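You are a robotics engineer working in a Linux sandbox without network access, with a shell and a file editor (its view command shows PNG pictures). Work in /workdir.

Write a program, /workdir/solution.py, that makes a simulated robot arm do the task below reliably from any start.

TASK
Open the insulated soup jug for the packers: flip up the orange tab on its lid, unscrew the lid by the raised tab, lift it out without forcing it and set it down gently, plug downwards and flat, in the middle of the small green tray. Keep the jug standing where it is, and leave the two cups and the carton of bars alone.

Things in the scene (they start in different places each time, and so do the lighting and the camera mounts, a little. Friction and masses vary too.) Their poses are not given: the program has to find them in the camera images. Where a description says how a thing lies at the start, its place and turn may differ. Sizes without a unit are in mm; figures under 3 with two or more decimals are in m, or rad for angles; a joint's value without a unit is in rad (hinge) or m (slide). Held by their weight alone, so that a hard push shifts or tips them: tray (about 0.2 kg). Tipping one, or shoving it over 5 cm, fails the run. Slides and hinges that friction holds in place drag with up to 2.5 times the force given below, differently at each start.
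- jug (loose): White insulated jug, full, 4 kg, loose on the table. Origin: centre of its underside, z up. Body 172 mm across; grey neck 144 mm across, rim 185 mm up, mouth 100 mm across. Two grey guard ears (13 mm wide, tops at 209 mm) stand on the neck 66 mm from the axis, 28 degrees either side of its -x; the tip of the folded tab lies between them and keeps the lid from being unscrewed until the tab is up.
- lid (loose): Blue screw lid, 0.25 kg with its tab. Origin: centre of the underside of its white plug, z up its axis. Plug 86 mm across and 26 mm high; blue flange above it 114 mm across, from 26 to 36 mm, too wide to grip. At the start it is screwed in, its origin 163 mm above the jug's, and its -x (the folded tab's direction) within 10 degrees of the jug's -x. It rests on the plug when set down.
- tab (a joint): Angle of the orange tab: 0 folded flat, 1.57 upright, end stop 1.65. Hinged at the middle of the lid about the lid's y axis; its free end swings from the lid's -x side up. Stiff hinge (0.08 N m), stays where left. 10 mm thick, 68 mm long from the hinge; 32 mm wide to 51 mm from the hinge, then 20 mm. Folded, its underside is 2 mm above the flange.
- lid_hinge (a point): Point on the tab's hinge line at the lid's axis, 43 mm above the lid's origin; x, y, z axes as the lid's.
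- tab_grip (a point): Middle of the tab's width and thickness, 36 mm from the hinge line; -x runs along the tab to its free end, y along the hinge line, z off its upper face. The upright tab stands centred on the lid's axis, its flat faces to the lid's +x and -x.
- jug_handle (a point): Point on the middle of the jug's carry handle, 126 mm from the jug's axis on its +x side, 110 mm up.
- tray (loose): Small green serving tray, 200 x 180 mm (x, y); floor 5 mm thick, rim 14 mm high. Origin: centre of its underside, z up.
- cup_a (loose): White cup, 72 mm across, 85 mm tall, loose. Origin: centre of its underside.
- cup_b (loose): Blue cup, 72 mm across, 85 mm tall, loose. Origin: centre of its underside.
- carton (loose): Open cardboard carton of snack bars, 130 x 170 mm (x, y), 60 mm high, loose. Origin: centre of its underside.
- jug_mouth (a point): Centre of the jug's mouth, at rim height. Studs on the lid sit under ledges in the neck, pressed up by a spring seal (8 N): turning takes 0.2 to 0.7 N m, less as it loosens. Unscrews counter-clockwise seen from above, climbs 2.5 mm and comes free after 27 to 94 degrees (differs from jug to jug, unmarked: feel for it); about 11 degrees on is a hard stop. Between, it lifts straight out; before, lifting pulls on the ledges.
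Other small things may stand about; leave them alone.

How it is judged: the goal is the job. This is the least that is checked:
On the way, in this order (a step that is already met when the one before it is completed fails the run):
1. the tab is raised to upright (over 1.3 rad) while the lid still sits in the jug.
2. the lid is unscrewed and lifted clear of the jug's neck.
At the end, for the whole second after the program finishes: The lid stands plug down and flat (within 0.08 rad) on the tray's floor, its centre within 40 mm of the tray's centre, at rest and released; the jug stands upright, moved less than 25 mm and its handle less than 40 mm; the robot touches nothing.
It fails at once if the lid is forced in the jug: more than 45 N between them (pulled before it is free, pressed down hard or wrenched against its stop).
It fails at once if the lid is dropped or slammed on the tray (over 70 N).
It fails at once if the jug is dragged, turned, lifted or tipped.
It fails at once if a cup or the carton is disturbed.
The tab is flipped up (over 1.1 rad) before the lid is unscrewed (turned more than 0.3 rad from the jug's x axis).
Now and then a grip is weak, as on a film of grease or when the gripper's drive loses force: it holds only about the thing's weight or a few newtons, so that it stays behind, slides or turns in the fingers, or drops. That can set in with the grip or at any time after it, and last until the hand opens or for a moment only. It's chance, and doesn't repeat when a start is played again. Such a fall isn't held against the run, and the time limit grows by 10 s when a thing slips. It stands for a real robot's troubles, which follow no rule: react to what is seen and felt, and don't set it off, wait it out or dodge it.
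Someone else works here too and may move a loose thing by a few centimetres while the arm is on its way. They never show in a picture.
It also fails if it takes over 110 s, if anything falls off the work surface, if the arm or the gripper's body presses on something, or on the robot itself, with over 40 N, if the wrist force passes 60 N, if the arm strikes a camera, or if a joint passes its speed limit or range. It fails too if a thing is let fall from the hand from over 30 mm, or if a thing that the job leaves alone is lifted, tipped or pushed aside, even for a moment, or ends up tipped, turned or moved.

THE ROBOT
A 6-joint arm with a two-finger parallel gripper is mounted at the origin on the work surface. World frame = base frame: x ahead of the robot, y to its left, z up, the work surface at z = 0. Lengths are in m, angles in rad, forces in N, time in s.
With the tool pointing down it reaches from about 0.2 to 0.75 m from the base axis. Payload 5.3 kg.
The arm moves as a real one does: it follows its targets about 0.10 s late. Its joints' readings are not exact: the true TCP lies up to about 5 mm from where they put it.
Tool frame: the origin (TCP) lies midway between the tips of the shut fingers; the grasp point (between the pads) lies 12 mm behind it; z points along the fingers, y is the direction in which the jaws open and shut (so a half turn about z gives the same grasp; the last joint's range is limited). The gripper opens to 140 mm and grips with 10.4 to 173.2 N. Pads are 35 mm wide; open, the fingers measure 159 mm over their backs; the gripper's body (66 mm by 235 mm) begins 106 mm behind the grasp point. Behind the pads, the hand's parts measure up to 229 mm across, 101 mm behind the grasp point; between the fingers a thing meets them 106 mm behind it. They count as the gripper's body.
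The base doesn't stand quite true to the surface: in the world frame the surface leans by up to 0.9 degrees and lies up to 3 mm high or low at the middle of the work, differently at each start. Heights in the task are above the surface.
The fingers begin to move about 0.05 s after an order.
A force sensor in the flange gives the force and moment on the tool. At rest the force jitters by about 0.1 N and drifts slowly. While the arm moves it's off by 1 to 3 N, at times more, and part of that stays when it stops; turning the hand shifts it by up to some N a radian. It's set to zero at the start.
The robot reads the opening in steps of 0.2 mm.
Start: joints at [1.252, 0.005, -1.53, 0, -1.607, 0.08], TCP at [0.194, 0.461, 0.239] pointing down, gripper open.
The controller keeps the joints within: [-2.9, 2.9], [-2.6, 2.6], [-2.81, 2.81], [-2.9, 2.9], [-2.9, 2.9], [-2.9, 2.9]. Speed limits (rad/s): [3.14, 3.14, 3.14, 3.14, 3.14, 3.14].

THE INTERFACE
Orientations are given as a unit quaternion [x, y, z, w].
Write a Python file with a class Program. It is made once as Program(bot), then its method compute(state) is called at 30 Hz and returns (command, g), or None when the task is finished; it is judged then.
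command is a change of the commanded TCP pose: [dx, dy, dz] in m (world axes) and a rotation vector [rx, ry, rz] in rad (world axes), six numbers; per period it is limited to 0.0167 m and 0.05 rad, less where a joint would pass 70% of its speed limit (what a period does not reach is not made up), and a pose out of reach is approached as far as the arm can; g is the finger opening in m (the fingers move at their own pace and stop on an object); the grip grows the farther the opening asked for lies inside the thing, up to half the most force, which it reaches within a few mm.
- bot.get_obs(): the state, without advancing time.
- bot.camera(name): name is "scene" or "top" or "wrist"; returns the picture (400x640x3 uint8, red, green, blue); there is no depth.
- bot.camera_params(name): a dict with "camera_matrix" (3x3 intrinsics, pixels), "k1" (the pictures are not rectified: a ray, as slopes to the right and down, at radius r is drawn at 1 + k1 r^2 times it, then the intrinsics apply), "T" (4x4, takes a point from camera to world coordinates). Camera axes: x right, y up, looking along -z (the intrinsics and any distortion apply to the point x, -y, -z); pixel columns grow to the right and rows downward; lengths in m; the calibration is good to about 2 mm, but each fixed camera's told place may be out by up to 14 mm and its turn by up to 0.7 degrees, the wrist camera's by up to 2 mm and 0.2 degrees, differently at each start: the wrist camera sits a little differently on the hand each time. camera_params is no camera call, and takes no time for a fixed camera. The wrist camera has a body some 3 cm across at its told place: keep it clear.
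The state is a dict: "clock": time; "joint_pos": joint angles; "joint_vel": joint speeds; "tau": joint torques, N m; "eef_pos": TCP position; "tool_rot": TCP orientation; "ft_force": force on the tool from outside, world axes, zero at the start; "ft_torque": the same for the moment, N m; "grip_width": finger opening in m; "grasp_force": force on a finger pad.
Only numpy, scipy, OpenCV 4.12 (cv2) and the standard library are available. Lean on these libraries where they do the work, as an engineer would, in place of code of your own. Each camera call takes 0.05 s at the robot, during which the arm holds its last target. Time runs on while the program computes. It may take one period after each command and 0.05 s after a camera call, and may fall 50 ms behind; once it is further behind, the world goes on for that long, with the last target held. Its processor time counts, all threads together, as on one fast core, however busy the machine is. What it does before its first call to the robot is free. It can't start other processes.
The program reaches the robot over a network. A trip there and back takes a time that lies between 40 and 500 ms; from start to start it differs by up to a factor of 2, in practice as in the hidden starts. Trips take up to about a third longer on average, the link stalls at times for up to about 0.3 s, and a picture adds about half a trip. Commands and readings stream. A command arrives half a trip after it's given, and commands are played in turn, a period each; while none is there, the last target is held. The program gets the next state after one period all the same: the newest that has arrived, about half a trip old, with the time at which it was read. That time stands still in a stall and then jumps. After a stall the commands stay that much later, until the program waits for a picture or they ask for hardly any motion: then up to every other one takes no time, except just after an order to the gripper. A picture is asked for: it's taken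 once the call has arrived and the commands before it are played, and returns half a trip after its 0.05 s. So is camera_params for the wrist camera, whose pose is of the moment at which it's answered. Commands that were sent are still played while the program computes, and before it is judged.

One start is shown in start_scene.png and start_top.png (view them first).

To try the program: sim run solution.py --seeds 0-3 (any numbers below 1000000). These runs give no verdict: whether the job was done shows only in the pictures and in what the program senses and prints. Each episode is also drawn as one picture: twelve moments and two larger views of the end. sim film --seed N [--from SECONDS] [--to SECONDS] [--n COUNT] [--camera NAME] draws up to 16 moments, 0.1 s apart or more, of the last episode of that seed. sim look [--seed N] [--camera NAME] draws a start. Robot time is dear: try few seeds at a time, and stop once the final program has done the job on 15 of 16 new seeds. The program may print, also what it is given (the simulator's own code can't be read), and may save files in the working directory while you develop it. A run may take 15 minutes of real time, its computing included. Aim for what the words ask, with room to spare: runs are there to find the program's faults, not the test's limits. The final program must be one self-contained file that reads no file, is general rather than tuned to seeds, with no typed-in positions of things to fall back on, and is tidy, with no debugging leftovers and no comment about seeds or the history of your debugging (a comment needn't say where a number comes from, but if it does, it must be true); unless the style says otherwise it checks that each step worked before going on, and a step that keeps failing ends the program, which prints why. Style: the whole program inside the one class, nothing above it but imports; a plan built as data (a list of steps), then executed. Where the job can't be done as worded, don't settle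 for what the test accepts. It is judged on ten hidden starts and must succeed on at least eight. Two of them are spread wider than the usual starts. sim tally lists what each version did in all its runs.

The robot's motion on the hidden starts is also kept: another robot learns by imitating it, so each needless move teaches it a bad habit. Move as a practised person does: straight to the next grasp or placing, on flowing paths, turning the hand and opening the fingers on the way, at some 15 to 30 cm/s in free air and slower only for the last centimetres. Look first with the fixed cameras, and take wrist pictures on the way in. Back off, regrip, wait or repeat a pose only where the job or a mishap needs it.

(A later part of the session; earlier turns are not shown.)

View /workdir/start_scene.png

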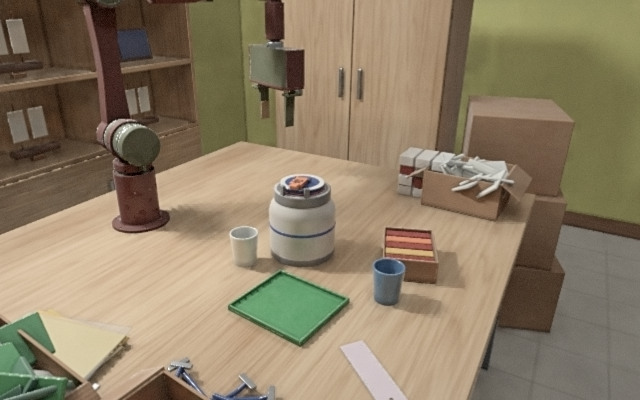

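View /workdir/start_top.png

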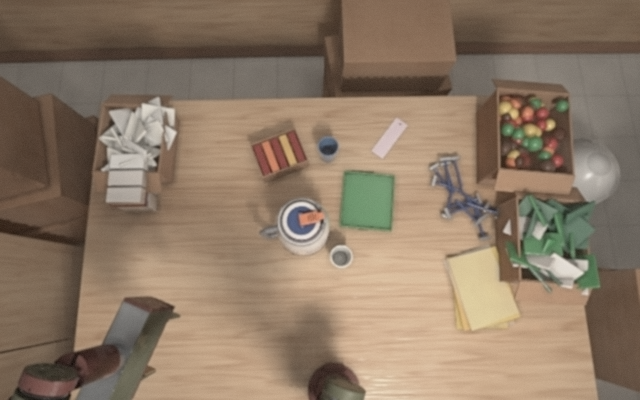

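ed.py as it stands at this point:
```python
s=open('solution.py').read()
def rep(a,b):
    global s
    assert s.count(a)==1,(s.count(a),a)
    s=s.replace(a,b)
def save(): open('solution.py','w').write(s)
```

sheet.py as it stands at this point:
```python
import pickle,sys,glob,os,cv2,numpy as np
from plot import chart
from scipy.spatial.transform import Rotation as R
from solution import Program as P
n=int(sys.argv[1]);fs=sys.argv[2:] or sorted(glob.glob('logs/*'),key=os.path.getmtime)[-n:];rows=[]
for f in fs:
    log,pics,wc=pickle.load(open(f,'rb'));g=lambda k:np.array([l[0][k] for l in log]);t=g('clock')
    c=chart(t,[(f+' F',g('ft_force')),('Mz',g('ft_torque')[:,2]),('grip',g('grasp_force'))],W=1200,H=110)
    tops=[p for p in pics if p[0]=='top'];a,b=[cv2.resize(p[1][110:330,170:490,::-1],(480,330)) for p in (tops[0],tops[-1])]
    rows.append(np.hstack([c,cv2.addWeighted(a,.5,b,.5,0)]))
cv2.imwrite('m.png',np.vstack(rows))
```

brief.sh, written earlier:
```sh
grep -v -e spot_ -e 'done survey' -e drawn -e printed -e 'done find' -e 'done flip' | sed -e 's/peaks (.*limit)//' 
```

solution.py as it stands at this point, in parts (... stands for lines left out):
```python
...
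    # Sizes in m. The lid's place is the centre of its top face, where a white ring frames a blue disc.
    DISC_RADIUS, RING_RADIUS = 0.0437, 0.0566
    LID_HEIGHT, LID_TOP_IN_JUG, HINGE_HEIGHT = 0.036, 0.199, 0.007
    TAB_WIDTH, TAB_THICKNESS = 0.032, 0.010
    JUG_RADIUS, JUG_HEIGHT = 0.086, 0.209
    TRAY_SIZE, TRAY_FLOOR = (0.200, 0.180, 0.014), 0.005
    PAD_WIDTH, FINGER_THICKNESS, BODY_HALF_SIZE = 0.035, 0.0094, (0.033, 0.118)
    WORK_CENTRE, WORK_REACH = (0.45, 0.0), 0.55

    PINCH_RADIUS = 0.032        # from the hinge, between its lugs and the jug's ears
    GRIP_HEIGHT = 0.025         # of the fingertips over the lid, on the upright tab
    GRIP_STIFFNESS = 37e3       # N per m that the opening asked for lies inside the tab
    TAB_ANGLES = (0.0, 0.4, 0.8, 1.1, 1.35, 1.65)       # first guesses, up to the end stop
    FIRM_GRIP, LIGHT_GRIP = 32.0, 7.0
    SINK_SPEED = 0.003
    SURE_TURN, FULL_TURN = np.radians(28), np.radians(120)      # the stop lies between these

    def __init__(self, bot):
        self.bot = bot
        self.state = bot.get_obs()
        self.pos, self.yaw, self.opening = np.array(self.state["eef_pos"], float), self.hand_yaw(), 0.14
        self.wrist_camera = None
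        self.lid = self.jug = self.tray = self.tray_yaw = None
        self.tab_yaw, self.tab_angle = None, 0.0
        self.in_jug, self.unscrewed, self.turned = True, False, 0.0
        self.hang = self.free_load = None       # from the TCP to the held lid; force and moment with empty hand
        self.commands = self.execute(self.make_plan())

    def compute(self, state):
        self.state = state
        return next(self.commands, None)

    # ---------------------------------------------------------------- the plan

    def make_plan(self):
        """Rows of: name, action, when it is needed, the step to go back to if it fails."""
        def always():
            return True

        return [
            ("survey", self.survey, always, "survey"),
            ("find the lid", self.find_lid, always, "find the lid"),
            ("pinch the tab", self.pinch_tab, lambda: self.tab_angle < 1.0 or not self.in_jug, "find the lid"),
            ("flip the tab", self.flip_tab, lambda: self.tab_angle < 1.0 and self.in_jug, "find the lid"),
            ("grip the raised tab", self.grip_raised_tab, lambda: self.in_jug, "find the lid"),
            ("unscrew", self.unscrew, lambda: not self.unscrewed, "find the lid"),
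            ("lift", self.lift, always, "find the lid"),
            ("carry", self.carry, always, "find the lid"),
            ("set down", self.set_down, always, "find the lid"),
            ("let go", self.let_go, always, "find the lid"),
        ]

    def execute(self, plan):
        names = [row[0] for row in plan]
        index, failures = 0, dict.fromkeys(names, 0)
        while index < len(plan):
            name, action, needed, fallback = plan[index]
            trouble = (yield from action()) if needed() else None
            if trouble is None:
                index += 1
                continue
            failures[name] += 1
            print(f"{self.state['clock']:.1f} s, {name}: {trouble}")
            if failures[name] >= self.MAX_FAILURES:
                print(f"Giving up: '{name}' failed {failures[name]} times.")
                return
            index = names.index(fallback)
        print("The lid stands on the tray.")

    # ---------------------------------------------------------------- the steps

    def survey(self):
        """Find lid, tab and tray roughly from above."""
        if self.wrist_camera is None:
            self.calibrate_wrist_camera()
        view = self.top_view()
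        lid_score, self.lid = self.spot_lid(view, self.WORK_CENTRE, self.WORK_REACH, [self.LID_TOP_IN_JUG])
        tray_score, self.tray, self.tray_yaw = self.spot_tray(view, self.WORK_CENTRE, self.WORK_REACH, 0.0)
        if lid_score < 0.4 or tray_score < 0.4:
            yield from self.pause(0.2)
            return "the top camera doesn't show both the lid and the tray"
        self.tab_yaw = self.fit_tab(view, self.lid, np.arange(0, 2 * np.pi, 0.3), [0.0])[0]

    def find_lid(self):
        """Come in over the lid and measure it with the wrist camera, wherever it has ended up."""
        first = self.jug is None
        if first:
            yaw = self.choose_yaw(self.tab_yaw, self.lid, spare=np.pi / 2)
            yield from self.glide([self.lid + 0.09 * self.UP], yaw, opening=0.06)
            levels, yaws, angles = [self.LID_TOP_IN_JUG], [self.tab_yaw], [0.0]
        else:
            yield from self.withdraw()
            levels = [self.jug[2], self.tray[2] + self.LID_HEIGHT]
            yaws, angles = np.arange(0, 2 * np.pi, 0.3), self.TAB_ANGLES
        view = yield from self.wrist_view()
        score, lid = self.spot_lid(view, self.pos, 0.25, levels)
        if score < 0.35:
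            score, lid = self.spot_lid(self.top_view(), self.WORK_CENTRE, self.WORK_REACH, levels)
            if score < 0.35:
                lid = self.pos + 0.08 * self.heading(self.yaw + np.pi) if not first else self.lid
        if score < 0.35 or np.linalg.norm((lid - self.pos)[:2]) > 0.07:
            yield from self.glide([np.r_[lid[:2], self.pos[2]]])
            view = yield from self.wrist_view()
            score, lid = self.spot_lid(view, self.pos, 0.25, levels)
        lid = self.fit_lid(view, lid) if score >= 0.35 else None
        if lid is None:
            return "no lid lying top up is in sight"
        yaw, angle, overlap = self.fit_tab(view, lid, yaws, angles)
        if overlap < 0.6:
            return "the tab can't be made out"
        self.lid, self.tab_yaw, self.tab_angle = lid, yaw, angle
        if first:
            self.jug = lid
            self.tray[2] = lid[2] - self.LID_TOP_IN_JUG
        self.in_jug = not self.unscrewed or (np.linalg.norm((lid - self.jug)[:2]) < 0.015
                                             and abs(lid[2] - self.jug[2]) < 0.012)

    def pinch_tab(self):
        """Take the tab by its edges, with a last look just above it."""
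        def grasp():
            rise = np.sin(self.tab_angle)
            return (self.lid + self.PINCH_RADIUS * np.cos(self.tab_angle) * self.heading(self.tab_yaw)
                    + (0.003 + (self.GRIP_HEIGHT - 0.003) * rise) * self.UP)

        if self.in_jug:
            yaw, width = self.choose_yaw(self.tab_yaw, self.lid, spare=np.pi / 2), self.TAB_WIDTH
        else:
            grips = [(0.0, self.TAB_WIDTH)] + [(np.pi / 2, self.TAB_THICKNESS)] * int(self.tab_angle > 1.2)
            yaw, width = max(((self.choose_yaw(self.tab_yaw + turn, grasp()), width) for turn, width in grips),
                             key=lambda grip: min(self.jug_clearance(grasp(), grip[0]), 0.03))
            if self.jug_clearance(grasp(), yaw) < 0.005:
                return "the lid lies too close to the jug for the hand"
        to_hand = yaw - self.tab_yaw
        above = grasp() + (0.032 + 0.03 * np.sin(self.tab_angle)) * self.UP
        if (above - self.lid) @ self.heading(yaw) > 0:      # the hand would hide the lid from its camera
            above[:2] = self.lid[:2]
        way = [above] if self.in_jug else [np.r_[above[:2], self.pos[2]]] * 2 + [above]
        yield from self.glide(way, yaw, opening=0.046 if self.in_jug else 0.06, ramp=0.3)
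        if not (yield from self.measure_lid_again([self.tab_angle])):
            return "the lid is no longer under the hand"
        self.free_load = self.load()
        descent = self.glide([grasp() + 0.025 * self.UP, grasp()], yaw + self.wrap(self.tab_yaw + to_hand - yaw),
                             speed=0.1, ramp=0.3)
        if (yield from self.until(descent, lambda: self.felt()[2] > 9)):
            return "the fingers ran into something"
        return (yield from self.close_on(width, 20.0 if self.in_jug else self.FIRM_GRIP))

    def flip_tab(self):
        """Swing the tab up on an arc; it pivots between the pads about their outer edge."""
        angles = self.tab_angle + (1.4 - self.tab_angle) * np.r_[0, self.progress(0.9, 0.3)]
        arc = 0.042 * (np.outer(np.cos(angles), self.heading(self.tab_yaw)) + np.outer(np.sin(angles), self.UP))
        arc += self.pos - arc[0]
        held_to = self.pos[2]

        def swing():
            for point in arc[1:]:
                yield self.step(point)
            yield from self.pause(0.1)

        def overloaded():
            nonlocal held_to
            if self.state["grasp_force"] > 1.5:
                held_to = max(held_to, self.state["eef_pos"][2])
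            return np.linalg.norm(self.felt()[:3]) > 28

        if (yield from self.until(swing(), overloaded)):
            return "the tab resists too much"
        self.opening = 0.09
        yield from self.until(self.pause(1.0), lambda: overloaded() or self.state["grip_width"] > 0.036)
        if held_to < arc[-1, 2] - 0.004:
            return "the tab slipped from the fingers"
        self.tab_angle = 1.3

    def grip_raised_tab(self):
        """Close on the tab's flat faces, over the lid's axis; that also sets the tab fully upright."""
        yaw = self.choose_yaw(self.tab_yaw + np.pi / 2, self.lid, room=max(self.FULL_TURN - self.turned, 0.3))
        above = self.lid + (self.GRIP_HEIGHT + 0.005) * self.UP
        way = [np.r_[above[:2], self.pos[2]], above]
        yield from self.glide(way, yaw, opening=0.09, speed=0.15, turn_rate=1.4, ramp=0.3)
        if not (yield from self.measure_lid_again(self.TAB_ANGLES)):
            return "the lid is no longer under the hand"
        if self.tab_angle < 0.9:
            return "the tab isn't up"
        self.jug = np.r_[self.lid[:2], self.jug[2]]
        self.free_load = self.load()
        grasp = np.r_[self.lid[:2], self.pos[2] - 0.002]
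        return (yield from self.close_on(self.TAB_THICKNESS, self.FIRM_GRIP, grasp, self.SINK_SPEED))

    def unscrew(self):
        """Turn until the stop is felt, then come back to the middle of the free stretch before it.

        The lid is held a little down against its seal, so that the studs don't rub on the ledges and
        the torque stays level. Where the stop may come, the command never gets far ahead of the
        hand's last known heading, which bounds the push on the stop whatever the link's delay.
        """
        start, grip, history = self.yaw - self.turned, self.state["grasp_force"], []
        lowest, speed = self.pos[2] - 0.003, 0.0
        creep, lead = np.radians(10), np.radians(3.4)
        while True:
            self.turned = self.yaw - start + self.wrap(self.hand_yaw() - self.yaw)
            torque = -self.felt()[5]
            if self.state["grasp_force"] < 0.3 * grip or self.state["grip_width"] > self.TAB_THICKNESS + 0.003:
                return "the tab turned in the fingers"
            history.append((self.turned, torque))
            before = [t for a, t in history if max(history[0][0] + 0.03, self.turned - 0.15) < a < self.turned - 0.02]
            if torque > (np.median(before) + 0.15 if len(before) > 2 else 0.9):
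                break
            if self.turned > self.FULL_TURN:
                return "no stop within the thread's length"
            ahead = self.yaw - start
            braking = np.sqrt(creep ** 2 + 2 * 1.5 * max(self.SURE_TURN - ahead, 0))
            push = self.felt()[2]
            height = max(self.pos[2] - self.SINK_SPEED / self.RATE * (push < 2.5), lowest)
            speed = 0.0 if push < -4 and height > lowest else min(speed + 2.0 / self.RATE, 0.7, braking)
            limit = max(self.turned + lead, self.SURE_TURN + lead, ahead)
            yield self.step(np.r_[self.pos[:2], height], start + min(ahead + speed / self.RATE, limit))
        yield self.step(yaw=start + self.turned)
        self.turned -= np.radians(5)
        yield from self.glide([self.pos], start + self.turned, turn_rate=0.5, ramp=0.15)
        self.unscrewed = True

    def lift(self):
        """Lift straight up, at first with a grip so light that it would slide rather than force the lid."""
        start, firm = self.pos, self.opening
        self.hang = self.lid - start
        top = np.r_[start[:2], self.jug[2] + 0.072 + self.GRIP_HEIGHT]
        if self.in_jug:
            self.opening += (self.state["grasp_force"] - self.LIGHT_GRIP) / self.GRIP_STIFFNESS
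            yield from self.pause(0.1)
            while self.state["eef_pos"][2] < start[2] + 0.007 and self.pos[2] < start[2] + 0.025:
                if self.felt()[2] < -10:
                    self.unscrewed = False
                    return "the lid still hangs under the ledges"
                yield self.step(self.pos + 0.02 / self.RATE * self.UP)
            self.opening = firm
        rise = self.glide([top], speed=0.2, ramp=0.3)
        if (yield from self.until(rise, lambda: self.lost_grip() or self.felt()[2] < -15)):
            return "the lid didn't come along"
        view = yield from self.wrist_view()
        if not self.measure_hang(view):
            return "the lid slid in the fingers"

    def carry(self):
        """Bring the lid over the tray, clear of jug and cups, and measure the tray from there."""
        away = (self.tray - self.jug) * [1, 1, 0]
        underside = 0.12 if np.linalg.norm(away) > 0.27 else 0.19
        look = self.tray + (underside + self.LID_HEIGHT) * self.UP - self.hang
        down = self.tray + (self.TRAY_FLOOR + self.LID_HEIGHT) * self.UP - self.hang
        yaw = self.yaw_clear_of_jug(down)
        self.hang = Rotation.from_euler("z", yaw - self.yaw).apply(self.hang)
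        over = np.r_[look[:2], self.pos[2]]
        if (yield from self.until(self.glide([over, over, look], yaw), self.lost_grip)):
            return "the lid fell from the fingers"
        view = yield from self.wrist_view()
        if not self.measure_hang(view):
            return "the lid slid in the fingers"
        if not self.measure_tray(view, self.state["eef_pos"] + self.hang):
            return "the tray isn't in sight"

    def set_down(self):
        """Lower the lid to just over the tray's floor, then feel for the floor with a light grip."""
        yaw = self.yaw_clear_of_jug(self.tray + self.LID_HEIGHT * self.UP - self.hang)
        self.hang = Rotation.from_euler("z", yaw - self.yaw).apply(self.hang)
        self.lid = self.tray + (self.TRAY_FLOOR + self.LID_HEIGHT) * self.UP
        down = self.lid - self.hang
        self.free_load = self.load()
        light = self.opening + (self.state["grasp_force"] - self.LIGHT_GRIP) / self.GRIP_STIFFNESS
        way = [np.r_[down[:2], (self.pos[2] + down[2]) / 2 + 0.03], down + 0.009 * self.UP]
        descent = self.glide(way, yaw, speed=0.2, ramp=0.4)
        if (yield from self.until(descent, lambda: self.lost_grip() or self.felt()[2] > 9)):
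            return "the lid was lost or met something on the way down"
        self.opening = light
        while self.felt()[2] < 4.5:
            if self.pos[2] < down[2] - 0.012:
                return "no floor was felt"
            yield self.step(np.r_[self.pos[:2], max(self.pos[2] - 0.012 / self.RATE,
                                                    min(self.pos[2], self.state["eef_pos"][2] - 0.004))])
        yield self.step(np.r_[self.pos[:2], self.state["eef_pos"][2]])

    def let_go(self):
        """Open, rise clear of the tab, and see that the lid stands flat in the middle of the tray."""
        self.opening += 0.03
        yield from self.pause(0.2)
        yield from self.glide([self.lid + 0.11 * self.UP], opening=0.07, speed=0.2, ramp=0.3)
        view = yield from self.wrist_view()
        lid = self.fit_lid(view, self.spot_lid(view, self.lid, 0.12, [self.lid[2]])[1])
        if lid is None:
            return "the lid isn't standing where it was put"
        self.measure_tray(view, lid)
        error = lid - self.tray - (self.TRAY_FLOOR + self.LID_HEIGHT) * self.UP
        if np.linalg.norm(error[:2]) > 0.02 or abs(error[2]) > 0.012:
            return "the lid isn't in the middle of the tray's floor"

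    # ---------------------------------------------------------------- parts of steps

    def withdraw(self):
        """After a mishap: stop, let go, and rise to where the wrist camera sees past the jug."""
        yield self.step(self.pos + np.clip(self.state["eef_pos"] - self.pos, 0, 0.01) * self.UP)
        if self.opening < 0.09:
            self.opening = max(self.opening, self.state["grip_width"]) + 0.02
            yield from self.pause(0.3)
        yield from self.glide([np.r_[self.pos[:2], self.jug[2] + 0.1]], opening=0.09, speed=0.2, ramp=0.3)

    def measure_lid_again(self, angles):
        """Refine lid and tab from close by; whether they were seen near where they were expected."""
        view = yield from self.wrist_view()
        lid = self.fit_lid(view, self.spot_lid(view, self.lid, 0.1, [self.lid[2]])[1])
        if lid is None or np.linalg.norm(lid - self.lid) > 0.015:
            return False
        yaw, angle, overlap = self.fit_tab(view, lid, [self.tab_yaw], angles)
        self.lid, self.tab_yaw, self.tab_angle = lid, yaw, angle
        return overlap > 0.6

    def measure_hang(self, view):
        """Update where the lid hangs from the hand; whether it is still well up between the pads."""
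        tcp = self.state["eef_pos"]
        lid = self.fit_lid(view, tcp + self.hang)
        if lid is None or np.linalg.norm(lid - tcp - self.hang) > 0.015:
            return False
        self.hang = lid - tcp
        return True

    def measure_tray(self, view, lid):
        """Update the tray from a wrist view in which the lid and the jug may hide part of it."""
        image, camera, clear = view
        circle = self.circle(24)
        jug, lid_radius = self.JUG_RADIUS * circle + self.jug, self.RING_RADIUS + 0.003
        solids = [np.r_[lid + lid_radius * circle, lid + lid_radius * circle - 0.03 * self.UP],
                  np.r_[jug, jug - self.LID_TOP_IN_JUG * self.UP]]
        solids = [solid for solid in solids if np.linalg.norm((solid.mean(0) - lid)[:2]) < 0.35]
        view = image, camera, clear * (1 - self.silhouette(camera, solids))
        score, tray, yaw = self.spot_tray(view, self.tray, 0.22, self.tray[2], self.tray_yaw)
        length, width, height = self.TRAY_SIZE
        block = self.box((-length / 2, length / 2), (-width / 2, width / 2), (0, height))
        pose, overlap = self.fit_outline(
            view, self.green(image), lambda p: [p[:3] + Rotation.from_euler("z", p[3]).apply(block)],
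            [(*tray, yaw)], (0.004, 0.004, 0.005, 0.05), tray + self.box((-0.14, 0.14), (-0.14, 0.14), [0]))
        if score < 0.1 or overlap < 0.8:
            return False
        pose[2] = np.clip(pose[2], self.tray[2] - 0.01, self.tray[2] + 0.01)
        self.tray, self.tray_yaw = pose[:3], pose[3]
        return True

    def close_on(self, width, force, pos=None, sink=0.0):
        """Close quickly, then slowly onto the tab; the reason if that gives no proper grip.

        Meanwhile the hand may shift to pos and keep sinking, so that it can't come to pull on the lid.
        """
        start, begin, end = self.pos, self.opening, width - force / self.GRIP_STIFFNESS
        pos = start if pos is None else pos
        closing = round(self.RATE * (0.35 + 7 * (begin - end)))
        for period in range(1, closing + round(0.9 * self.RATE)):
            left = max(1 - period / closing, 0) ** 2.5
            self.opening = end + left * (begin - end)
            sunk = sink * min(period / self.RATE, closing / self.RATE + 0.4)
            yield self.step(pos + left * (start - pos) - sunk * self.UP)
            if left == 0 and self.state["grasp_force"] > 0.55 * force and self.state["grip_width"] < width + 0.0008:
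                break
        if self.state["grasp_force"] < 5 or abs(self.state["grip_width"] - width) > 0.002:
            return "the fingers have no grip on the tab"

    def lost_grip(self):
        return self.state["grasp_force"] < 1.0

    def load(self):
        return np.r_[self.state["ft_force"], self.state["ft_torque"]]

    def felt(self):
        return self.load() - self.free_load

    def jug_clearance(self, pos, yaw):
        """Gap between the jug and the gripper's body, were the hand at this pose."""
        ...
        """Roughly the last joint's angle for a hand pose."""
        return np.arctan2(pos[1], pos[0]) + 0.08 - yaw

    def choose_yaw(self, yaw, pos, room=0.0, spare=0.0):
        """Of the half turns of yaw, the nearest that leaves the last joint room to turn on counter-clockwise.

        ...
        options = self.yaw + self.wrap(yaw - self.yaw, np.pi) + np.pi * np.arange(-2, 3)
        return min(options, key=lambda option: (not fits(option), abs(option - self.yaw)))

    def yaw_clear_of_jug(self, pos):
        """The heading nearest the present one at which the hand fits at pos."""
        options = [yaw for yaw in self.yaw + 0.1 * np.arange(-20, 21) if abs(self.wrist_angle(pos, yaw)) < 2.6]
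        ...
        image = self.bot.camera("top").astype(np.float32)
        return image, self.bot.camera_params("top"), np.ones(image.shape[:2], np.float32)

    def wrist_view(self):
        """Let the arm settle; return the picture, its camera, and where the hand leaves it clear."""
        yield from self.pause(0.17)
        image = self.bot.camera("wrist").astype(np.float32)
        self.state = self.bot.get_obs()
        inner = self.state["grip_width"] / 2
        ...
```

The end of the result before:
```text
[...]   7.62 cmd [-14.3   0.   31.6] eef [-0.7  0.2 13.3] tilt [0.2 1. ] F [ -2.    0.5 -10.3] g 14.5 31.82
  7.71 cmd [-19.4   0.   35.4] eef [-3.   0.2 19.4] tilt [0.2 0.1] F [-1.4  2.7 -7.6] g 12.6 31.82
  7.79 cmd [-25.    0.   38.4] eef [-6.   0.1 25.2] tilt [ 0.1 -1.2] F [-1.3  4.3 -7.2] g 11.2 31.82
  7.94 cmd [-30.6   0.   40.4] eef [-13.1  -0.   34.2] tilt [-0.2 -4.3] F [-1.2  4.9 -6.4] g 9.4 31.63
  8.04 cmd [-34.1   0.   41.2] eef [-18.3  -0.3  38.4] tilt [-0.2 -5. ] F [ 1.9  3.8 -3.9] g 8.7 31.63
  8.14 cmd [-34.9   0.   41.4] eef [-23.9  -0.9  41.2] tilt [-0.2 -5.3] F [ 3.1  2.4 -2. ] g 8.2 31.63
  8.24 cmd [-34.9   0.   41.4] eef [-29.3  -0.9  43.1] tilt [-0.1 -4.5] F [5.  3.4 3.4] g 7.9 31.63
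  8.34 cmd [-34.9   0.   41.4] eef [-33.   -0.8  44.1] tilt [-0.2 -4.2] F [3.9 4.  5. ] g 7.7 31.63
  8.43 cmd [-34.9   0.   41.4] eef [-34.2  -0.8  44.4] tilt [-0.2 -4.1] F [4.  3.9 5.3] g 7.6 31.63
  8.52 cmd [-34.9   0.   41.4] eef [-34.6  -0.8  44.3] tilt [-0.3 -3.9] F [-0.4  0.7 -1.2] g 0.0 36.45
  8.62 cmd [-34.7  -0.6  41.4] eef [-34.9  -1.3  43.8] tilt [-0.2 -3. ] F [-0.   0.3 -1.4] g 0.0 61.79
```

```bash
cd /workdir; python3 - <<'E'
import pickle,numpy as np
for f,t in (('221590521',25.9),('221589473',25.6),('221661338',21.8),('221005112',22.3)):
    log=pickle.load(open('logs/%s.pkl'%f,'rb'))[0];T=[l[0]['clock'] for l in log];P=np.array([l[0]['eef_pos'] for l in log])
    print([round(np.interp(t,T,P[:,i]),3) for i in range(3)],P[-1].round(3))
s=open('solution.py').read()
a=s.index("    # ---------------------------------------------------------------- the plan");b=s.index("    def measure_tray(")
new='''    # ---------------------------------------------------------------- the plan

    def make_plan(self):
        """Rows of: name, action, when it is needed, the step to go back to if it fails."""
        def always():
            return True

        def folded():
            return self.in_jug and self.tab_angle < self.PUSHABLE_ANGLE

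        def loose():
            return not self.in_jug and not self.placed

        def to_place():
            return not self.placed

        again = "find the lid again"
        return [
            ("survey", self.survey, always, "survey"),
            ("approach the jug", self.approach, always, "survey"),
            (again, self.find_lid_again, lambda: self.mishap, again),
            ("pinch the tab", self.pinch_tab, folded, again),
            ("flip the tab", self.flip_tab, folded, again),
            ("straddle the tab", self.straddle_tab, lambda: self.in_jug, again),
            ("push the tab up", self.push_tab_up, lambda: self.in_jug and self.tab_angle < 1.05, again),
            ("grip the raised tab", self.grip_raised_tab, lambda: self.in_jug, again),
            ("unscrew", self.unscrew, lambda: not self.unscrewed, again),
            ("pick up the loose lid", self.pick_up_loose_lid, loose, again),
            ("lift", self.lift, to_place, again),
            ("carry", self.carry, to_place, again),
            ("set down", self.set_down, to_place, again),
            ("let go", self.let_go, to_place, again),
        ]

    def execute(self, plan):
        names = [row[0] for row in plan]
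        index, failures = 0, dict.fromkeys(names, 0)
        while index < len(plan):
            name, action, needed, fallback = plan[index]
            trouble = (yield from action()) if needed() else None
            if trouble is None:
                index += 1
                continue
            failures[name] += 1
            print(f"{self.state['clock']:.1f} s, {name}: {trouble}")
            if failures[name] >= self.MAX_FAILURES:
                print(f"Giving up: '{name}' failed {failures[name]} times.")
                return
            index, self.mishap = names.index(fallback), self.jug is not None
        print("The lid stands on the tray.")

    # ---------------------------------------------------------------- the steps

    def survey(self):
        """Find lid, tab and tray roughly from above."""
        if self.wrist_camera is None:
            self.calibrate_wrist_camera()
        view = self.top_view()
        lid_score, lid = self.spot_lid(view, self.WORK_CENTRE, self.WORK_REACH, [self.LID_TOP_IN_JUG])
        tray_score, tray, tray_yaw = self.spot_tray(view, self.WORK_CENTRE, self.WORK_REACH, 0.0)
        if min(lid_score, tray_score) < 0.4:
            yield from self.glide([self.home], self.home_yaw)
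            return "the top camera doesn't show both the lid and the tray"
        self.lid, self.tray, self.tray_yaw = lid, tray, tray_yaw
        self.tab_yaw = self.fit_tab(view, lid, self.ALL_YAWS, [0.0])[0]

    def approach(self):
        """Come in over the lid, already turned to the tab, and measure it with the wrist camera."""
        rough = self.lid
        yield from self.glide([rough + 0.09 * self.UP], self.pinch_yaw(), opening=0.06)
        view = yield from self.wrist_view(settle=0.17)
        if not self.measure_lid(view, rough, [rough[2]], self.tab_yaw + np.array([-0.3, 0, 0.3]), [0.0]):
            return "the wrist camera doesn't show the lid"
        self.jug = self.lid
        error = self.lid - rough        # if small, the top camera's own, which the tray's place shares
        self.tray = self.tray + (error if np.linalg.norm(error[:2]) < 0.02 else error * self.UP)

    def find_lid_again(self):
        """After a mishap: let go, rise, and see where the lid is now and how its tab stands."""
        yield self.step(self.pos + np.clip(self.state["eef_pos"] - self.pos, 0, 0.01) * self.UP)
        if self.opening < 0.09:
            self.opening = max(self.opening, self.state["grip_width"]) + 0.02
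            yield from self.pause(0.3)
        yield from self.glide([np.r_[self.pos[:2], self.jug[2] + 0.1]], opening=0.1, speed=0.2)
        levels = [self.jug[2], self.tray[2] + self.LID_HEIGHT]
        view = yield from self.wrist_view()
        score, lid = self.spot_lid(view, self.pos, 0.3, levels)
        if score < 0.35:
            score, lid = self.spot_lid(self.top_view(), self.WORK_CENTRE, self.WORK_REACH, levels)
        if score < 0.35:
            lid = self.lost_at      # hidden by the arm, so near where it was last held
        if score < 0.35 or np.linalg.norm((lid - self.pos)[:2]) > 0.07:
            yield from self.glide([np.r_[lid[:2], self.pos[2]]])
            view = yield from self.wrist_view()
        if not self.measure_lid(view, self.pos, levels, self.ALL_YAWS, self.TAB_ANGLES):
            self.lost_at = self.pos - 0.12 * self.heading(self.yaw)     # what the hand hides from its camera
            return "no lid lying top up is in sight"
        offset = self.lid - self.jug
        self.in_jug = not self.unscrewed or (np.linalg.norm(offset[:2]) < 0.015 and abs(offset[2]) < 0.012)
        self.placed = np.linalg.norm((self.lid - self.tray)[:2]) < 0.1 and self.stands_on_tray(view)

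    def pinch_tab(self):
        """Take the tab by its edges with just the fingertips, so that it can pivot between them."""
        def grasp():
            return (self.lid + self.PINCH_RADIUS * np.cos(self.tab_angle) * self.heading(self.tab_yaw)
                    + max(0.046 * np.sin(self.tab_angle) - 0.002, 0.0025) * self.UP)

        return (yield from self.take_tab(grasp, self.pinch_yaw(), self.TAB_WIDTH, self.PINCH_GRIP, 0.032))

    def flip_tab(self):
        """Swing the tab most of the way up on an arc, and release it."""
        angles = self.tab_angle + (1.4 - self.tab_angle) * np.r_[0, self.progress(0.9, 0.3)]
        arc = np.outer(0.043 * np.cos(angles), self.heading(self.tab_yaw)) + np.outer(0.039 * np.sin(angles), self.UP)
        arc += self.pos - arc[0]
        held_to = self.pos[2]

        def swing():
            for point in arc[1:]:
                yield self.step(point)
            yield from self.pause(0.13)
            self.opening = self.WIDE_OPEN
            yield from self.pause(0.17)

        def overloaded():
            nonlocal held_to
            if not self.lost_grip():
                held_to = max(held_to, self.state["eef_pos"][2])
            return np.linalg.norm(self.felt()[:3]) > 28

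        if (yield from self.until(swing(), overloaded)):
            return "the tab resists too much"
        if held_to < (arc[0, 2] + arc[-1, 2]) / 2:
            return "the tab slipped from the fingers"

    def straddle_tab(self):
        """Turn the wide open hand to the tab's flat faces, and see from the side how far up it is."""
        yaw = self.choose_yaw(self.tab_yaw + np.pi / 2, self.lid, room=max(self.FULL_TURN - self.turned, 0.3))
        above = self.lid + (self.GRIP_HEIGHT + 0.005) * self.UP
        yield from self.glide([np.r_[above[:2], self.pos[2]], above], yaw, opening=self.WIDE_OPEN,
                              speed=0.15, turn_rate=1.4, ramp=0.3)
        if not (yield from self.measure_lid_closely(self.TAB_ANGLES)):
            return "the lid is no longer under the hand"
        if self.tab_angle < self.PUSHABLE_ANGLE:
            return "the tab isn't up"
        self.jug = np.r_[self.lid[:2], self.jug[2]]
        self.free_load = self.load()

    def push_tab_up(self):
        """Close a finger behind a tab that still leans far, rising with its tip so that it doesn't jam."""
        def opening(angle):
            return 2 * self.TAB_LENGTH * np.cos(angle) + self.TAB_THICKNESS

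        above, first = self.pos, self.tab_angle - 0.1
        for angle in first + (1.4 - first) * self.progress(0.8, 0.3):
            self.opening = opening(angle)
            yield self.step(above + self.TAB_LENGTH * (np.sin(angle) - np.sin(first)) * self.UP)
            if np.linalg.norm(self.felt()[:3]) > 20:
                return "the tab resists too much"
        yield from self.glide([above], opening=self.opening + 0.006, speed=0.1)

    def grip_raised_tab(self):
        """Close on the tab's flat faces, over the lid's axis, which sets the tab fully upright."""
        grasp = np.r_[self.lid[:2], self.pos[2] - 0.002]
        return (yield from self.close_on(self.TAB_THICKNESS, self.FIRM_GRIP, grasp, self.SINK_SPEED))

    def unscrew(self):
        """Turn until the stop is felt, then come back to the middle of the free stretch before it.

        The lid is held a little down against its seal, so that the studs don't rub on the ledges and
        the torque stays level. Where the stop may come, the command never gets far ahead of the
        hand's last known heading, which bounds the push on the stop whatever the link's delay.
        """
        start, history = self.yaw - self.turned, []
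        lowest, speed = self.pos[2] - 0.003, 0.0
        creep, lead = np.radians(10), np.radians(3.4)
        while True:
            turned = self.yaw - start + self.wrap(self.hand_yaw() - self.yaw)
            push, torque = self.felt()[2], -self.felt()[5]
            if self.lost_grip() or self.state["grip_width"] > self.TAB_THICKNESS + 0.003:
                return "the tab turned in the fingers"
            self.turned = turned
            history.append((turned, torque))
            before = [t for a, t in history if max(history[0][0] + 0.03, turned - 0.15) < a < turned - 0.02]
            if torque > (np.median(before) + 0.15 if len(before) > 2 else 0.75):
                break
            if turned > self.FULL_TURN:
                return "no stop within the thread's length"
            asked = self.yaw - start
            height = max(self.pos[2] - self.SINK_SPEED / self.RATE * (push < 2.5), lowest)
            braking = np.sqrt(creep ** 2 + 3.0 * max(self.SURE_TURN - asked, 0))
            speed = 0.0 if push < -4 and height > lowest else min(speed + 2.0 / self.RATE, 0.7, braking)
            limit = max(turned + lead, self.SURE_TURN + lead, asked)
            yield self.step(np.r_[self.pos[:2], height], start + min(asked + speed / self.RATE, limit))
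        yield self.step(yaw=start + turned)
        self.turned -= np.radians(5)
        yield from self.glide([self.pos], start + self.turned, turn_rate=0.5, ramp=0.15)
        self.unscrewed = True

    def pick_up_loose_lid(self):
        """Take a lid that fell or was misplaced by its tab, whichever way keeps the hand off the jug."""
        def grasp():
            return (self.lid + self.PINCH_RADIUS * np.cos(self.tab_angle) * self.heading(self.tab_yaw)
                    + (0.003 + (self.GRIP_HEIGHT - 0.003) * np.sin(self.tab_angle)) * self.UP)

        grips = [(self.choose_yaw(self.tab_yaw, grasp()), self.TAB_WIDTH)]
        if self.tab_angle > 1.3:
            grips.append((self.choose_yaw(self.tab_yaw + np.pi / 2, grasp()), self.TAB_THICKNESS))
        yaw, width = min(grips, key=lambda grip: (-min(self.jug_clearance(grasp(), grip[0]), 0.03),
                                                  abs(grip[0] - self.yaw)))
        if self.jug_clearance(grasp(), yaw) < 0.005:
            return "the lid lies too close to the jug for the hand"
        return (yield from self.take_tab(grasp, yaw, width, self.FIRM_GRIP, 0.06))

    def lift(self):
        """Lift straight up; out of the jug at first with a grip so light that it slides rather than forces."""
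        start = self.lost_at = self.pos
        self.hang = self.lid - start
        on_tray = np.linalg.norm((self.lid - self.tray)[:2]) < 0.07
        top = self.lid[2] + 0.03 if on_tray else self.jug[2] + 0.072
        if self.in_jug:
            self.squeeze(self.LIGHT_GRIP)
            yield from self.pause(0.1)
            while self.state["eef_pos"][2] < start[2] + 0.007 and self.pos[2] < start[2] + 0.025:
                if self.felt()[2] < -10:
                    self.unscrewed = False
                    return "the lid still hangs under the ledges"
                yield self.step(self.pos + 0.02 / self.RATE * self.UP)
            self.squeeze(self.FIRM_GRIP)
        rise = self.glide([np.r_[start[:2], top - self.hang[2]]], speed=0.2, ramp=0.3)
        if (yield from self.until(rise, lambda: self.felt()[2] < -15)):
            return "the lid is caught"
        view = yield from self.wrist_view(settle=0.17)
        if self.lost_grip() or not self.measure_hang(view):
            return "the lid stayed behind or slid in the fingers"

    def carry(self):
        """Bring the lid over jug and cups to just above the tray, and measure the tray from there."""
        look = self.tray + (0.035 + self.LID_HEIGHT) * self.UP - self.hang
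        over = np.r_[look[:2], max(self.pos[2], look[2])]
        trouble = yield from self.bring([over, over, look], self.yaw_clear_of_jug(look - 0.03 * self.UP))
        if trouble:
            return trouble
        view = yield from self.wrist_view()
        if not self.measure_hang(view):
            return "the lid slid in the fingers"
        if not self.measure_tray(view, self.state["eef_pos"] + self.hang):
            return "the tray isn't in sight"

    def set_down(self):
        """Lower the lid over the tray's middle, and feel for the floor with a light grip."""
        self.lid = self.tray + (self.TRAY_FLOOR + self.LID_HEIGHT) * self.UP
        down = self.lid - self.hang
        self.free_load = self.load()
        trouble = yield from self.bring([np.r_[down[:2], self.pos[2]], down + 0.007 * self.UP],
                                        self.yaw_clear_of_jug(down), speed=0.1, ramp=0.3)
        if trouble:
            return trouble
        self.squeeze(self.LIGHT_GRIP)
        while self.felt()[2] < 4.5 and self.pos[2] > down[2] - 0.012:
            leash = min(self.pos[2], self.state["eef_pos"][2] - 0.006)
            yield self.step(np.r_[self.pos[:2], max(self.pos[2] - 0.014 / self.RATE, leash)])
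        yield self.step(np.r_[self.pos[:2], self.state["eef_pos"][2]])

    def let_go(self):
        """Open, rise clear of the tab, and see that the lid stands in the middle of the tray."""
        self.opening += 0.03
        yield from self.pause(0.2)
        yield from self.glide([np.r_[self.pos[:2], self.lid[2] + 0.11]], opening=0.08, speed=0.2, ramp=0.35)
        view = yield from self.wrist_view()
        lid = self.fit_lid(view, self.spot_lid(view, self.lid, 0.12, [self.lid[2]])[1])
        if lid is None:
            return "the lid isn't standing where it was put"
        self.lid = lid
        if not self.stands_on_tray(view):
            return "the lid isn't in the middle of the tray's floor"

    # ---------------------------------------------------------------- parts of steps

    def take_tab(self, grasp, yaw, width, force, hover):
        """Come down to the place grasp() gives, with a last look on the way, and close on the tab."""
        to_hand, above = yaw - self.tab_yaw, grasp() + hover * self.UP
        if (above - self.lid) @ self.heading(yaw) > 0:      # the hand would hide the lid from its camera
            above[:2] = self.lid[:2]
        way = [above] if self.in_jug else [np.r_[above[:2], self.pos[2]]] * 2 + [above]
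        yield from self.glide(way, yaw, opening=0.046 if self.in_jug else 0.06, speed=0.22, ramp=0.4)
        if not (yield from self.measure_lid_closely([self.tab_angle])):
            return "the lid is no longer under the hand"
        self.free_load = self.load()
        descent = self.glide([grasp() + 0.8 * hover * self.UP, grasp()],
                             yaw + self.wrap(self.tab_yaw + to_hand - yaw), speed=0.1, ramp=0.35)
        if (yield from self.until(descent, lambda: self.felt()[2] > 9)):
            return "the fingers ran into something"
        return (yield from self.close_on(width, force, self.pos))

    def bring(self, points, yaw, **pace):
        """Glide with the lid in hand; the reason if it is lost or meets something."""
        self.hang = Rotation.from_euler("z", yaw - self.yaw).apply(self.hang)
        stopped = yield from self.until(self.glide(points, yaw, **pace),
                                        lambda: self.lost_grip() or self.felt()[2] > 12)
        self.lost_at = self.state["eef_pos"]
        if stopped:
            return "the lid fell from the fingers" if self.lost_grip() else "the lid met something"

    def measure_lid(self, view, near, levels, yaws, angles):
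        """Update lid and tab from a wrist view; whether both were made out."""
        score, lid = self.spot_lid(view, near, 0.16, levels)
        lid = self.fit_lid(view, lid) if score > 0.3 else None
        if lid is None:
            return False
        yaw, angle, overlap = self.fit_tab(view, lid, yaws, angles)
        if overlap < 0.55:
            return False
        self.lid, self.tab_yaw, self.tab_angle = lid, yaw, angle
        self.lost_at = lid
        return True

    def measure_lid_closely(self, angles):
        """Refine lid and tab from just above; whether they were seen near where they were expected."""
        expected = self.lid
        view = yield from self.wrist_view()
        return (self.measure_lid(view, expected, [expected[2]], [self.tab_yaw], angles)
                and np.linalg.norm(self.lid - expected) < 0.02)

    def measure_hang(self, view):
        """Update where the lid hangs from the hand; whether it is still about where it was."""
        tcp = self.state["eef_pos"]
        lid = self.fit_lid(view, tcp + self.hang)
        if lid is None or np.linalg.norm(lid - tcp - self.hang) > 0.015:
            return False
        self.hang = lid - tcp
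        return True

    def stands_on_tray(self, view):
        self.measure_tray(view, self.lid)
        error = self.lid - self.tray - (self.TRAY_FLOOR + self.LID_HEIGHT) * self.UP
        return np.linalg.norm(error[:2]) < 0.02 and abs(error[2]) < 0.012

'''
s=s[:a]+new+s[b:]
open('solution.py','w').write(s)
E
python3 - <<'E'
from ed import *
import ed
a=ed.s.index("    def close_on(");b=ed.s.index("    def lost_grip(")
rep(ed.s[a:b],'''    def close_on(self, width, force, pos, sink=0.0):
        """Close quickly, then slowly onto the tab; the reason if that gives no proper grip.

        Meanwhile the hand shifts to pos, and may keep sinking so that it can't come to pull on the lid.
        """
        start, begin, self.gripped_width = self.pos, self.opening, width
        closing = round(self.RATE * (0.35 + 6 * (begin - width)))
        for period in range(1, closing + round(0.9 * self.RATE)):
            left = max(1 - period / closing, 0) ** 2.5
            self.squeeze(force)
            self.opening += left * (begin - self.opening)
            sunk = sink * min(period / self.RATE, closing / self.RATE + 0.4)
            yield self.step(pos + left * (start - pos) - sunk * self.UP)
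            if left == 0 and self.state["grasp_force"] > 0.55 * force and self.state["grip_width"] < width + 0.0008:
                break
        if self.state["grasp_force"] < 5 or abs(self.state["grip_width"] - width) > 0.002:
            return "the fingers have no grip on the tab"

    def squeeze(self, force):
        self.opening = self.gripped_width - force / self.GRIP_STIFFNESS

''')
a=ed.s.index("    def choose_yaw(");b=ed.s.index("    def yaw_clear_of_jug(")
rep(ed.s[a:b],'''    def choose_yaw(self, yaw, pos, room=0.0):
        """Of the half turns of yaw, the nearest that leaves the last joint room to turn on counter-clockwise."""
        options = self.yaw + self.wrap(yaw - self.yaw, np.pi) + np.pi * np.arange(-2, 3)
        return min(options, key=lambda option: (not room - 2.7 < self.wrist_angle(pos, option) < 2.7,
                                                abs(option - self.yaw)))

    def pinch_yaw(self):
        """Heading for the tab's edges from which a quarter turn one way or the other can start the thread."""
        return self.choose_yaw(self.tab_yaw, self.lid, room=self.FULL_TURN - np.pi / 2)

''')
rep('''    def wrist_view(self):''','''    def wrist_view(self, settle=0.33):''')
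rep("yield from self.pause(0.17)\n        image","yield from self.pause(settle)\n        image")
a=ed.s.index("    PINCH_RADIUS =");b=ed.s.index("    def compute(")
rep(ed.s[a:b],'''    PINCH_RADIUS = 0.032        # from the hinge, between its lugs and the jug's ears
    GRIP_HEIGHT = 0.025         # of the fingertips over the lid, on the upright tab
    WIDE_OPEN = 0.14
    GRIP_STIFFNESS = 37e3       # N per m that the opening asked for lies inside the tab
    FIRM_GRIP, PINCH_GRIP, LIGHT_GRIP = 32.0, 20.0, 7.0
    SINK_SPEED = 0.003
    PUSHABLE_ANGLE = 0.75       # from here on a finger can get behind the tab and push it upright
    SURE_TURN, FULL_TURN = np.radians(28), np.radians(120)      # the thread's stop lies between these
    ALL_YAWS, TAB_ANGLES = np.arange(0, 2 * np.pi, 0.3), (0.0, 0.4, 0.8, 1.1, 1.35, 1.65)   # first guesses

    def __init__(self, bot):
        self.bot = bot
        self.state = bot.get_obs()
        self.home, self.home_yaw = np.array(self.state["eef_pos"], float), self.hand_yaw()
        self.pos, self.yaw, self.opening = self.home, self.home_yaw, self.WIDE_OPEN     # as commanded
        self.wrist_camera = None
        self.lid = self.tab_yaw = self.tray = self.tray_yaw = None
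        self.jug = None             # where the lid's top is while it sits in the jug
        self.lost_at = None         # where to search for the lid if no camera shows it
        self.hang = None            # from the TCP to the held lid
        self.free_load = None       # force and moment read while touching nothing
        self.tab_angle = self.turned = self.gripped_width = 0.0
        self.in_jug, self.unscrewed, self.placed, self.mishap = True, False, False, False
        self.commands = self.execute(self.make_plan())

''')
rep("TAB_WIDTH, TAB_THICKNESS = 0.032, 0.010","TAB_LENGTH, TAB_WIDTH, TAB_THICKNESS = 0.068, 0.032, 0.010")
rep("    JUG_RADIUS, JUG_HEIGHT = 0.086, 0.209\n","    JUG_RADIUS = 0.086\n")
save()
E
python3 mk.py; sim run dev.py --seeds 107,147,158 | sh brief.sh; python3 sheet.py 3
```

View /workdir/m.png

```text
[np.float64(0.626), np.float64(-0.105), np.float64(0.278)] [ 0.649 -0.096  0.139]
[np.float64(0.614), np.float64(0.13), np.float64(0.266)] [0.601 0.156 0.14 ]
[np.float64(0.601), np.float64(0.135), np.float64(0.226)] [0.594 0.108 0.141]
[np.float64(0.526), np.float64(0.145), np.float64(0.287)] [0.513 0.247 0.138]
seed 107: ran (29.59 s, 0.77 s of it while the program computed)
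  : {'wrist_N': 14.8, 'joint_speed': 0.43}
    logs/221933352.pkl
    0.5   fit_tab 1.2051 0.0 0.8535
    4.1   fit_lid [0.6695 0.1826 0.1982]
    4.1   fit_tab 1.2715 0.0 0.969
    4.1 done approach the jug [0.6614 0.1741 0.2901] [0.6615 0.1735 0.289 ] F [1.5 1.  0.4] g 0.0 turned 0.0
    5.6   fit_lid [0.6695 0.1827 0.1991]
    5.6   fit_tab 1.2795 0.0 0.9724
    7.2 done pinch the tab [0.679  0.2139 0.2021] [0.6787 0.2134 0.2016] F [1.9 1.9 1.3] g 19.6 turned 0.0
    10.8   fit_lid [0.6695 0.179  0.1994]
    10.8   fit_tab 1.277 0.9824 0.9665
    10.8 done straddle the tab [0.6697 0.1807 0.2296] [0.6695 0.1827 0.2291] F [-2.5  0.2  0.5] g 0.0 turned 0.0
    12.6 done push the tab up [0.6686 0.1825 0.2397] [0.6695 0.1827 0.2291] F [-2.5  1.6  0.6] g 0.2 turned 0.0
    13.4 done grip the raised tab [0.6687 0.1804 0.2261] [0.6695 0.179  0.2248] F [-4.2  1.   3.7] g 18.9 turned 0.0
    18.9 done unscrew [0.6694 0.1797 0.2258] [0.6695 0.179  0.2248] F [-1.9  4.4  6. ] g 32.0 turned 56.4
    21.1   fit_lid [0.6703 0.1797 0.2693]
    21.1 done lift [0.6697 0.1791 0.2959] [0.6695 0.179  0.2956] F [-0.  -0.1 -2.2] g 32.5 turned 56.4
    24.2   fit_lid [ 0.4364 -0.1663  0.0712]
    24.2   fit_tray [ 0.4324 -0.1717  0.0012  0.1242] 0.9831
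    24.2 done carry [ 0.4356 -0.1671  0.0977] [ 0.4353 -0.1675  0.0968] F [ 0.2 -0.1 -2. ] g 32.5 turned 56.4
    25.9 done set down [ 0.4318 -0.1722  0.0703] [ 0.4315 -0.1725  0.0703] F [-2.6  2.5 10.6] g 6.8 turned 56.4
    27.6   fit_lid [ 0.4325 -0.1719  0.0435]
    27.6   fit_tray [ 0.4326 -0.1715  0.0011  0.1226] 0.9916
    27.6 done let go [ 0.4313 -0.172   0.1522] [ 0.4315 -0.1725  0.1522] F [ 0.2 -0.1 -0.6] g 0.0 turned 56.4
    The lid stands on the tray.
seed 147: ran (28.04 s, 1.2 s of it while the program computed)
  : {'wrist_N': 14.72, 'joint_speed': 0.43}; upsets: ['tray was moved 27 mm at 21.2 s']
    logs/221933352.pkl
    0.4   fit_tab 0.2473 0.0 0.8273
    4.5   fit_lid [ 0.6278 -0.0922  0.2002]
    4.5   fit_tab 0.2359 0.0 0.9697
    4.5 done approach the jug [ 0.6275 -0.0925  0.2901] [ 0.6277 -0.0931  0.289 ] F [-1.4 -1.1  0.1] g 0.0 turned 0.0
    6.1   fit_lid [ 0.6277 -0.0921  0.2013]
    6.1   fit_tab 0.2309 0.0 0.9736
    7.8 done pinch the tab [ 0.6595 -0.0845  0.2045] [ 0.6589 -0.0848  0.2038] F [-0.1 -1.4  1.6] g 14.2 turned 0.0
    11.4   fit_lid [ 0.6265 -0.0922  0.2011]
    11.4   fit_tab 0.2447 1.1177 0.9619
    11.4 done straddle the tab [ 0.6265 -0.0928  0.2356] [ 0.6277 -0.0921  0.2313] F [-3.1 -0.8  0.1] g 0.0 turned 0.0
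    12.7 done grip the raised tab [ 0.6261 -0.0921  0.2249] [ 0.6265 -0.0922  0.2254] F [-4.9 -0.1  5.4] g 18.8 turned 0.0
    17.7 done unscrew [ 0.627  -0.0922  0.2242] [ 0.6265 -0.0922  0.2254] F [-1.1 -1.8  6.2] g 32.5 turned 50.9
    19.8   fit_lid [ 0.6265 -0.0922  0.2731]
    19.8 done lift [ 0.6266 -0.0922  0.2971] [ 0.6265 -0.0922  0.2965] F [-1.5 -1.7 -3.6] g 32.5 turned 50.9
    22.3   fit_lid [0.6155 0.1331 0.0739]
    22.3   fit_tray [0.6013 0.155  0.0014 0.0535] 0.9893
    22.3 done carry [0.6154 0.1333 0.0975] [0.6152 0.1329 0.0961] F [-2.2 -1.7 -2.5] g 32.5 turned 50.9
    24.4 done set down [0.6017 0.156  0.0669] [0.6012 0.1552 0.0669] F [-4.8 -0.8  9. ] g 7.4 turned 50.9
    26.1   fit_lid [0.6021 0.156  0.0419]
    26.1   fit_tray [0.6016 0.1551 0.0027 0.0529] 0.9912
    26.1 done let go [0.601  0.1557 0.1523] [0.6012 0.1552 0.1524] F [-2.3 -1.1 -0.4] g 0.0 turned 50.9
    The lid stands on the tray.
seed 158: ran (26.98 s, 0.78 s of it while the program computed)
  : {'wrist_N': 15.93, 'joint_speed': 0.43}; upsets: ['tray was moved 27 mm at 20.7 s']
    logs/221933762.pkl
    0.4   fit_tab 4.4719 0.0 0.869
    4.6   fit_lid [ 0.6722 -0.0879  0.2012]
    4.6   fit_tab 4.5062 0.0 0.9807
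    4.6 done approach the jug [ 0.6699 -0.0923  0.2903] [ 0.67   -0.0931  0.289 ] F [-0.1  0.4  0.2] g 0.0 turned 0.0
    6.1   fit_lid [ 0.6719 -0.0874  0.2018]
    6.1   fit_tab 4.5084 0.0 0.9851
    7.6 done pinch the tab [ 0.6655 -0.1191  0.2049] [ 0.6654 -0.1187  0.2043] F [-0.6 -0.5  0.4] g 17.8 turned 0.0
    11.2   fit_lid [ 0.6729 -0.088   0.2006]
    11.2   fit_tab 4.5462 1.2259 0.9456
    11.2 done straddle the tab [ 0.6719 -0.086   0.2303] [ 0.6719 -0.0874  0.2318] F [0.1 0.2 0.6] g 0.0 turned 0.0
    12.7 done grip the raised tab [ 0.6732 -0.0876  0.2279] [ 0.6729 -0.088   0.2254] F [0.7 1.6 5. ] g 23.7 turned 0.0
    17.1 done unscrew [ 0.6734 -0.0877  0.2266] [ 0.6729 -0.088   0.2254] F [-1.2 -0.3  7.9] g 32.6 turned 44.6
    19.1   fit_lid [ 0.6728 -0.0878  0.2724]
    19.1 done lift [ 0.673  -0.0877  0.2983] [ 0.6729 -0.088   0.298 ] F [ 0.6  0.5 -2.5] g 32.5 turned 44.6
    21.6   fit_lid [0.5957 0.1376 0.0748]
    21.6   fit_tray [0.5937 0.1113 0.0006 0.1194] 0.9885
    21.6 done carry [0.5958 0.1377 0.1003] [0.5955 0.1372 0.0991] F [ 0.1  0.8 -1.9] g 32.5 turned 44.6
    23.4 done set down [0.5946 0.1114 0.069 ] [0.5937 0.1114 0.0692] F [ 0.5 -1.1  3.9] g 7.4 turned 44.6
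    25.0   fit_lid [0.5945 0.1107 0.0425]
    25.0   fit_tray [0.5934 0.1111 0.0003 0.1196] 0.9903
    25.0 done let go [0.5936 0.1112 0.1515] [0.5937 0.1114 0.1516] F [-0.3 -0.2 -0.3] g 0.0 turned 44.6
    The lid stands on the tray.
3 run
```

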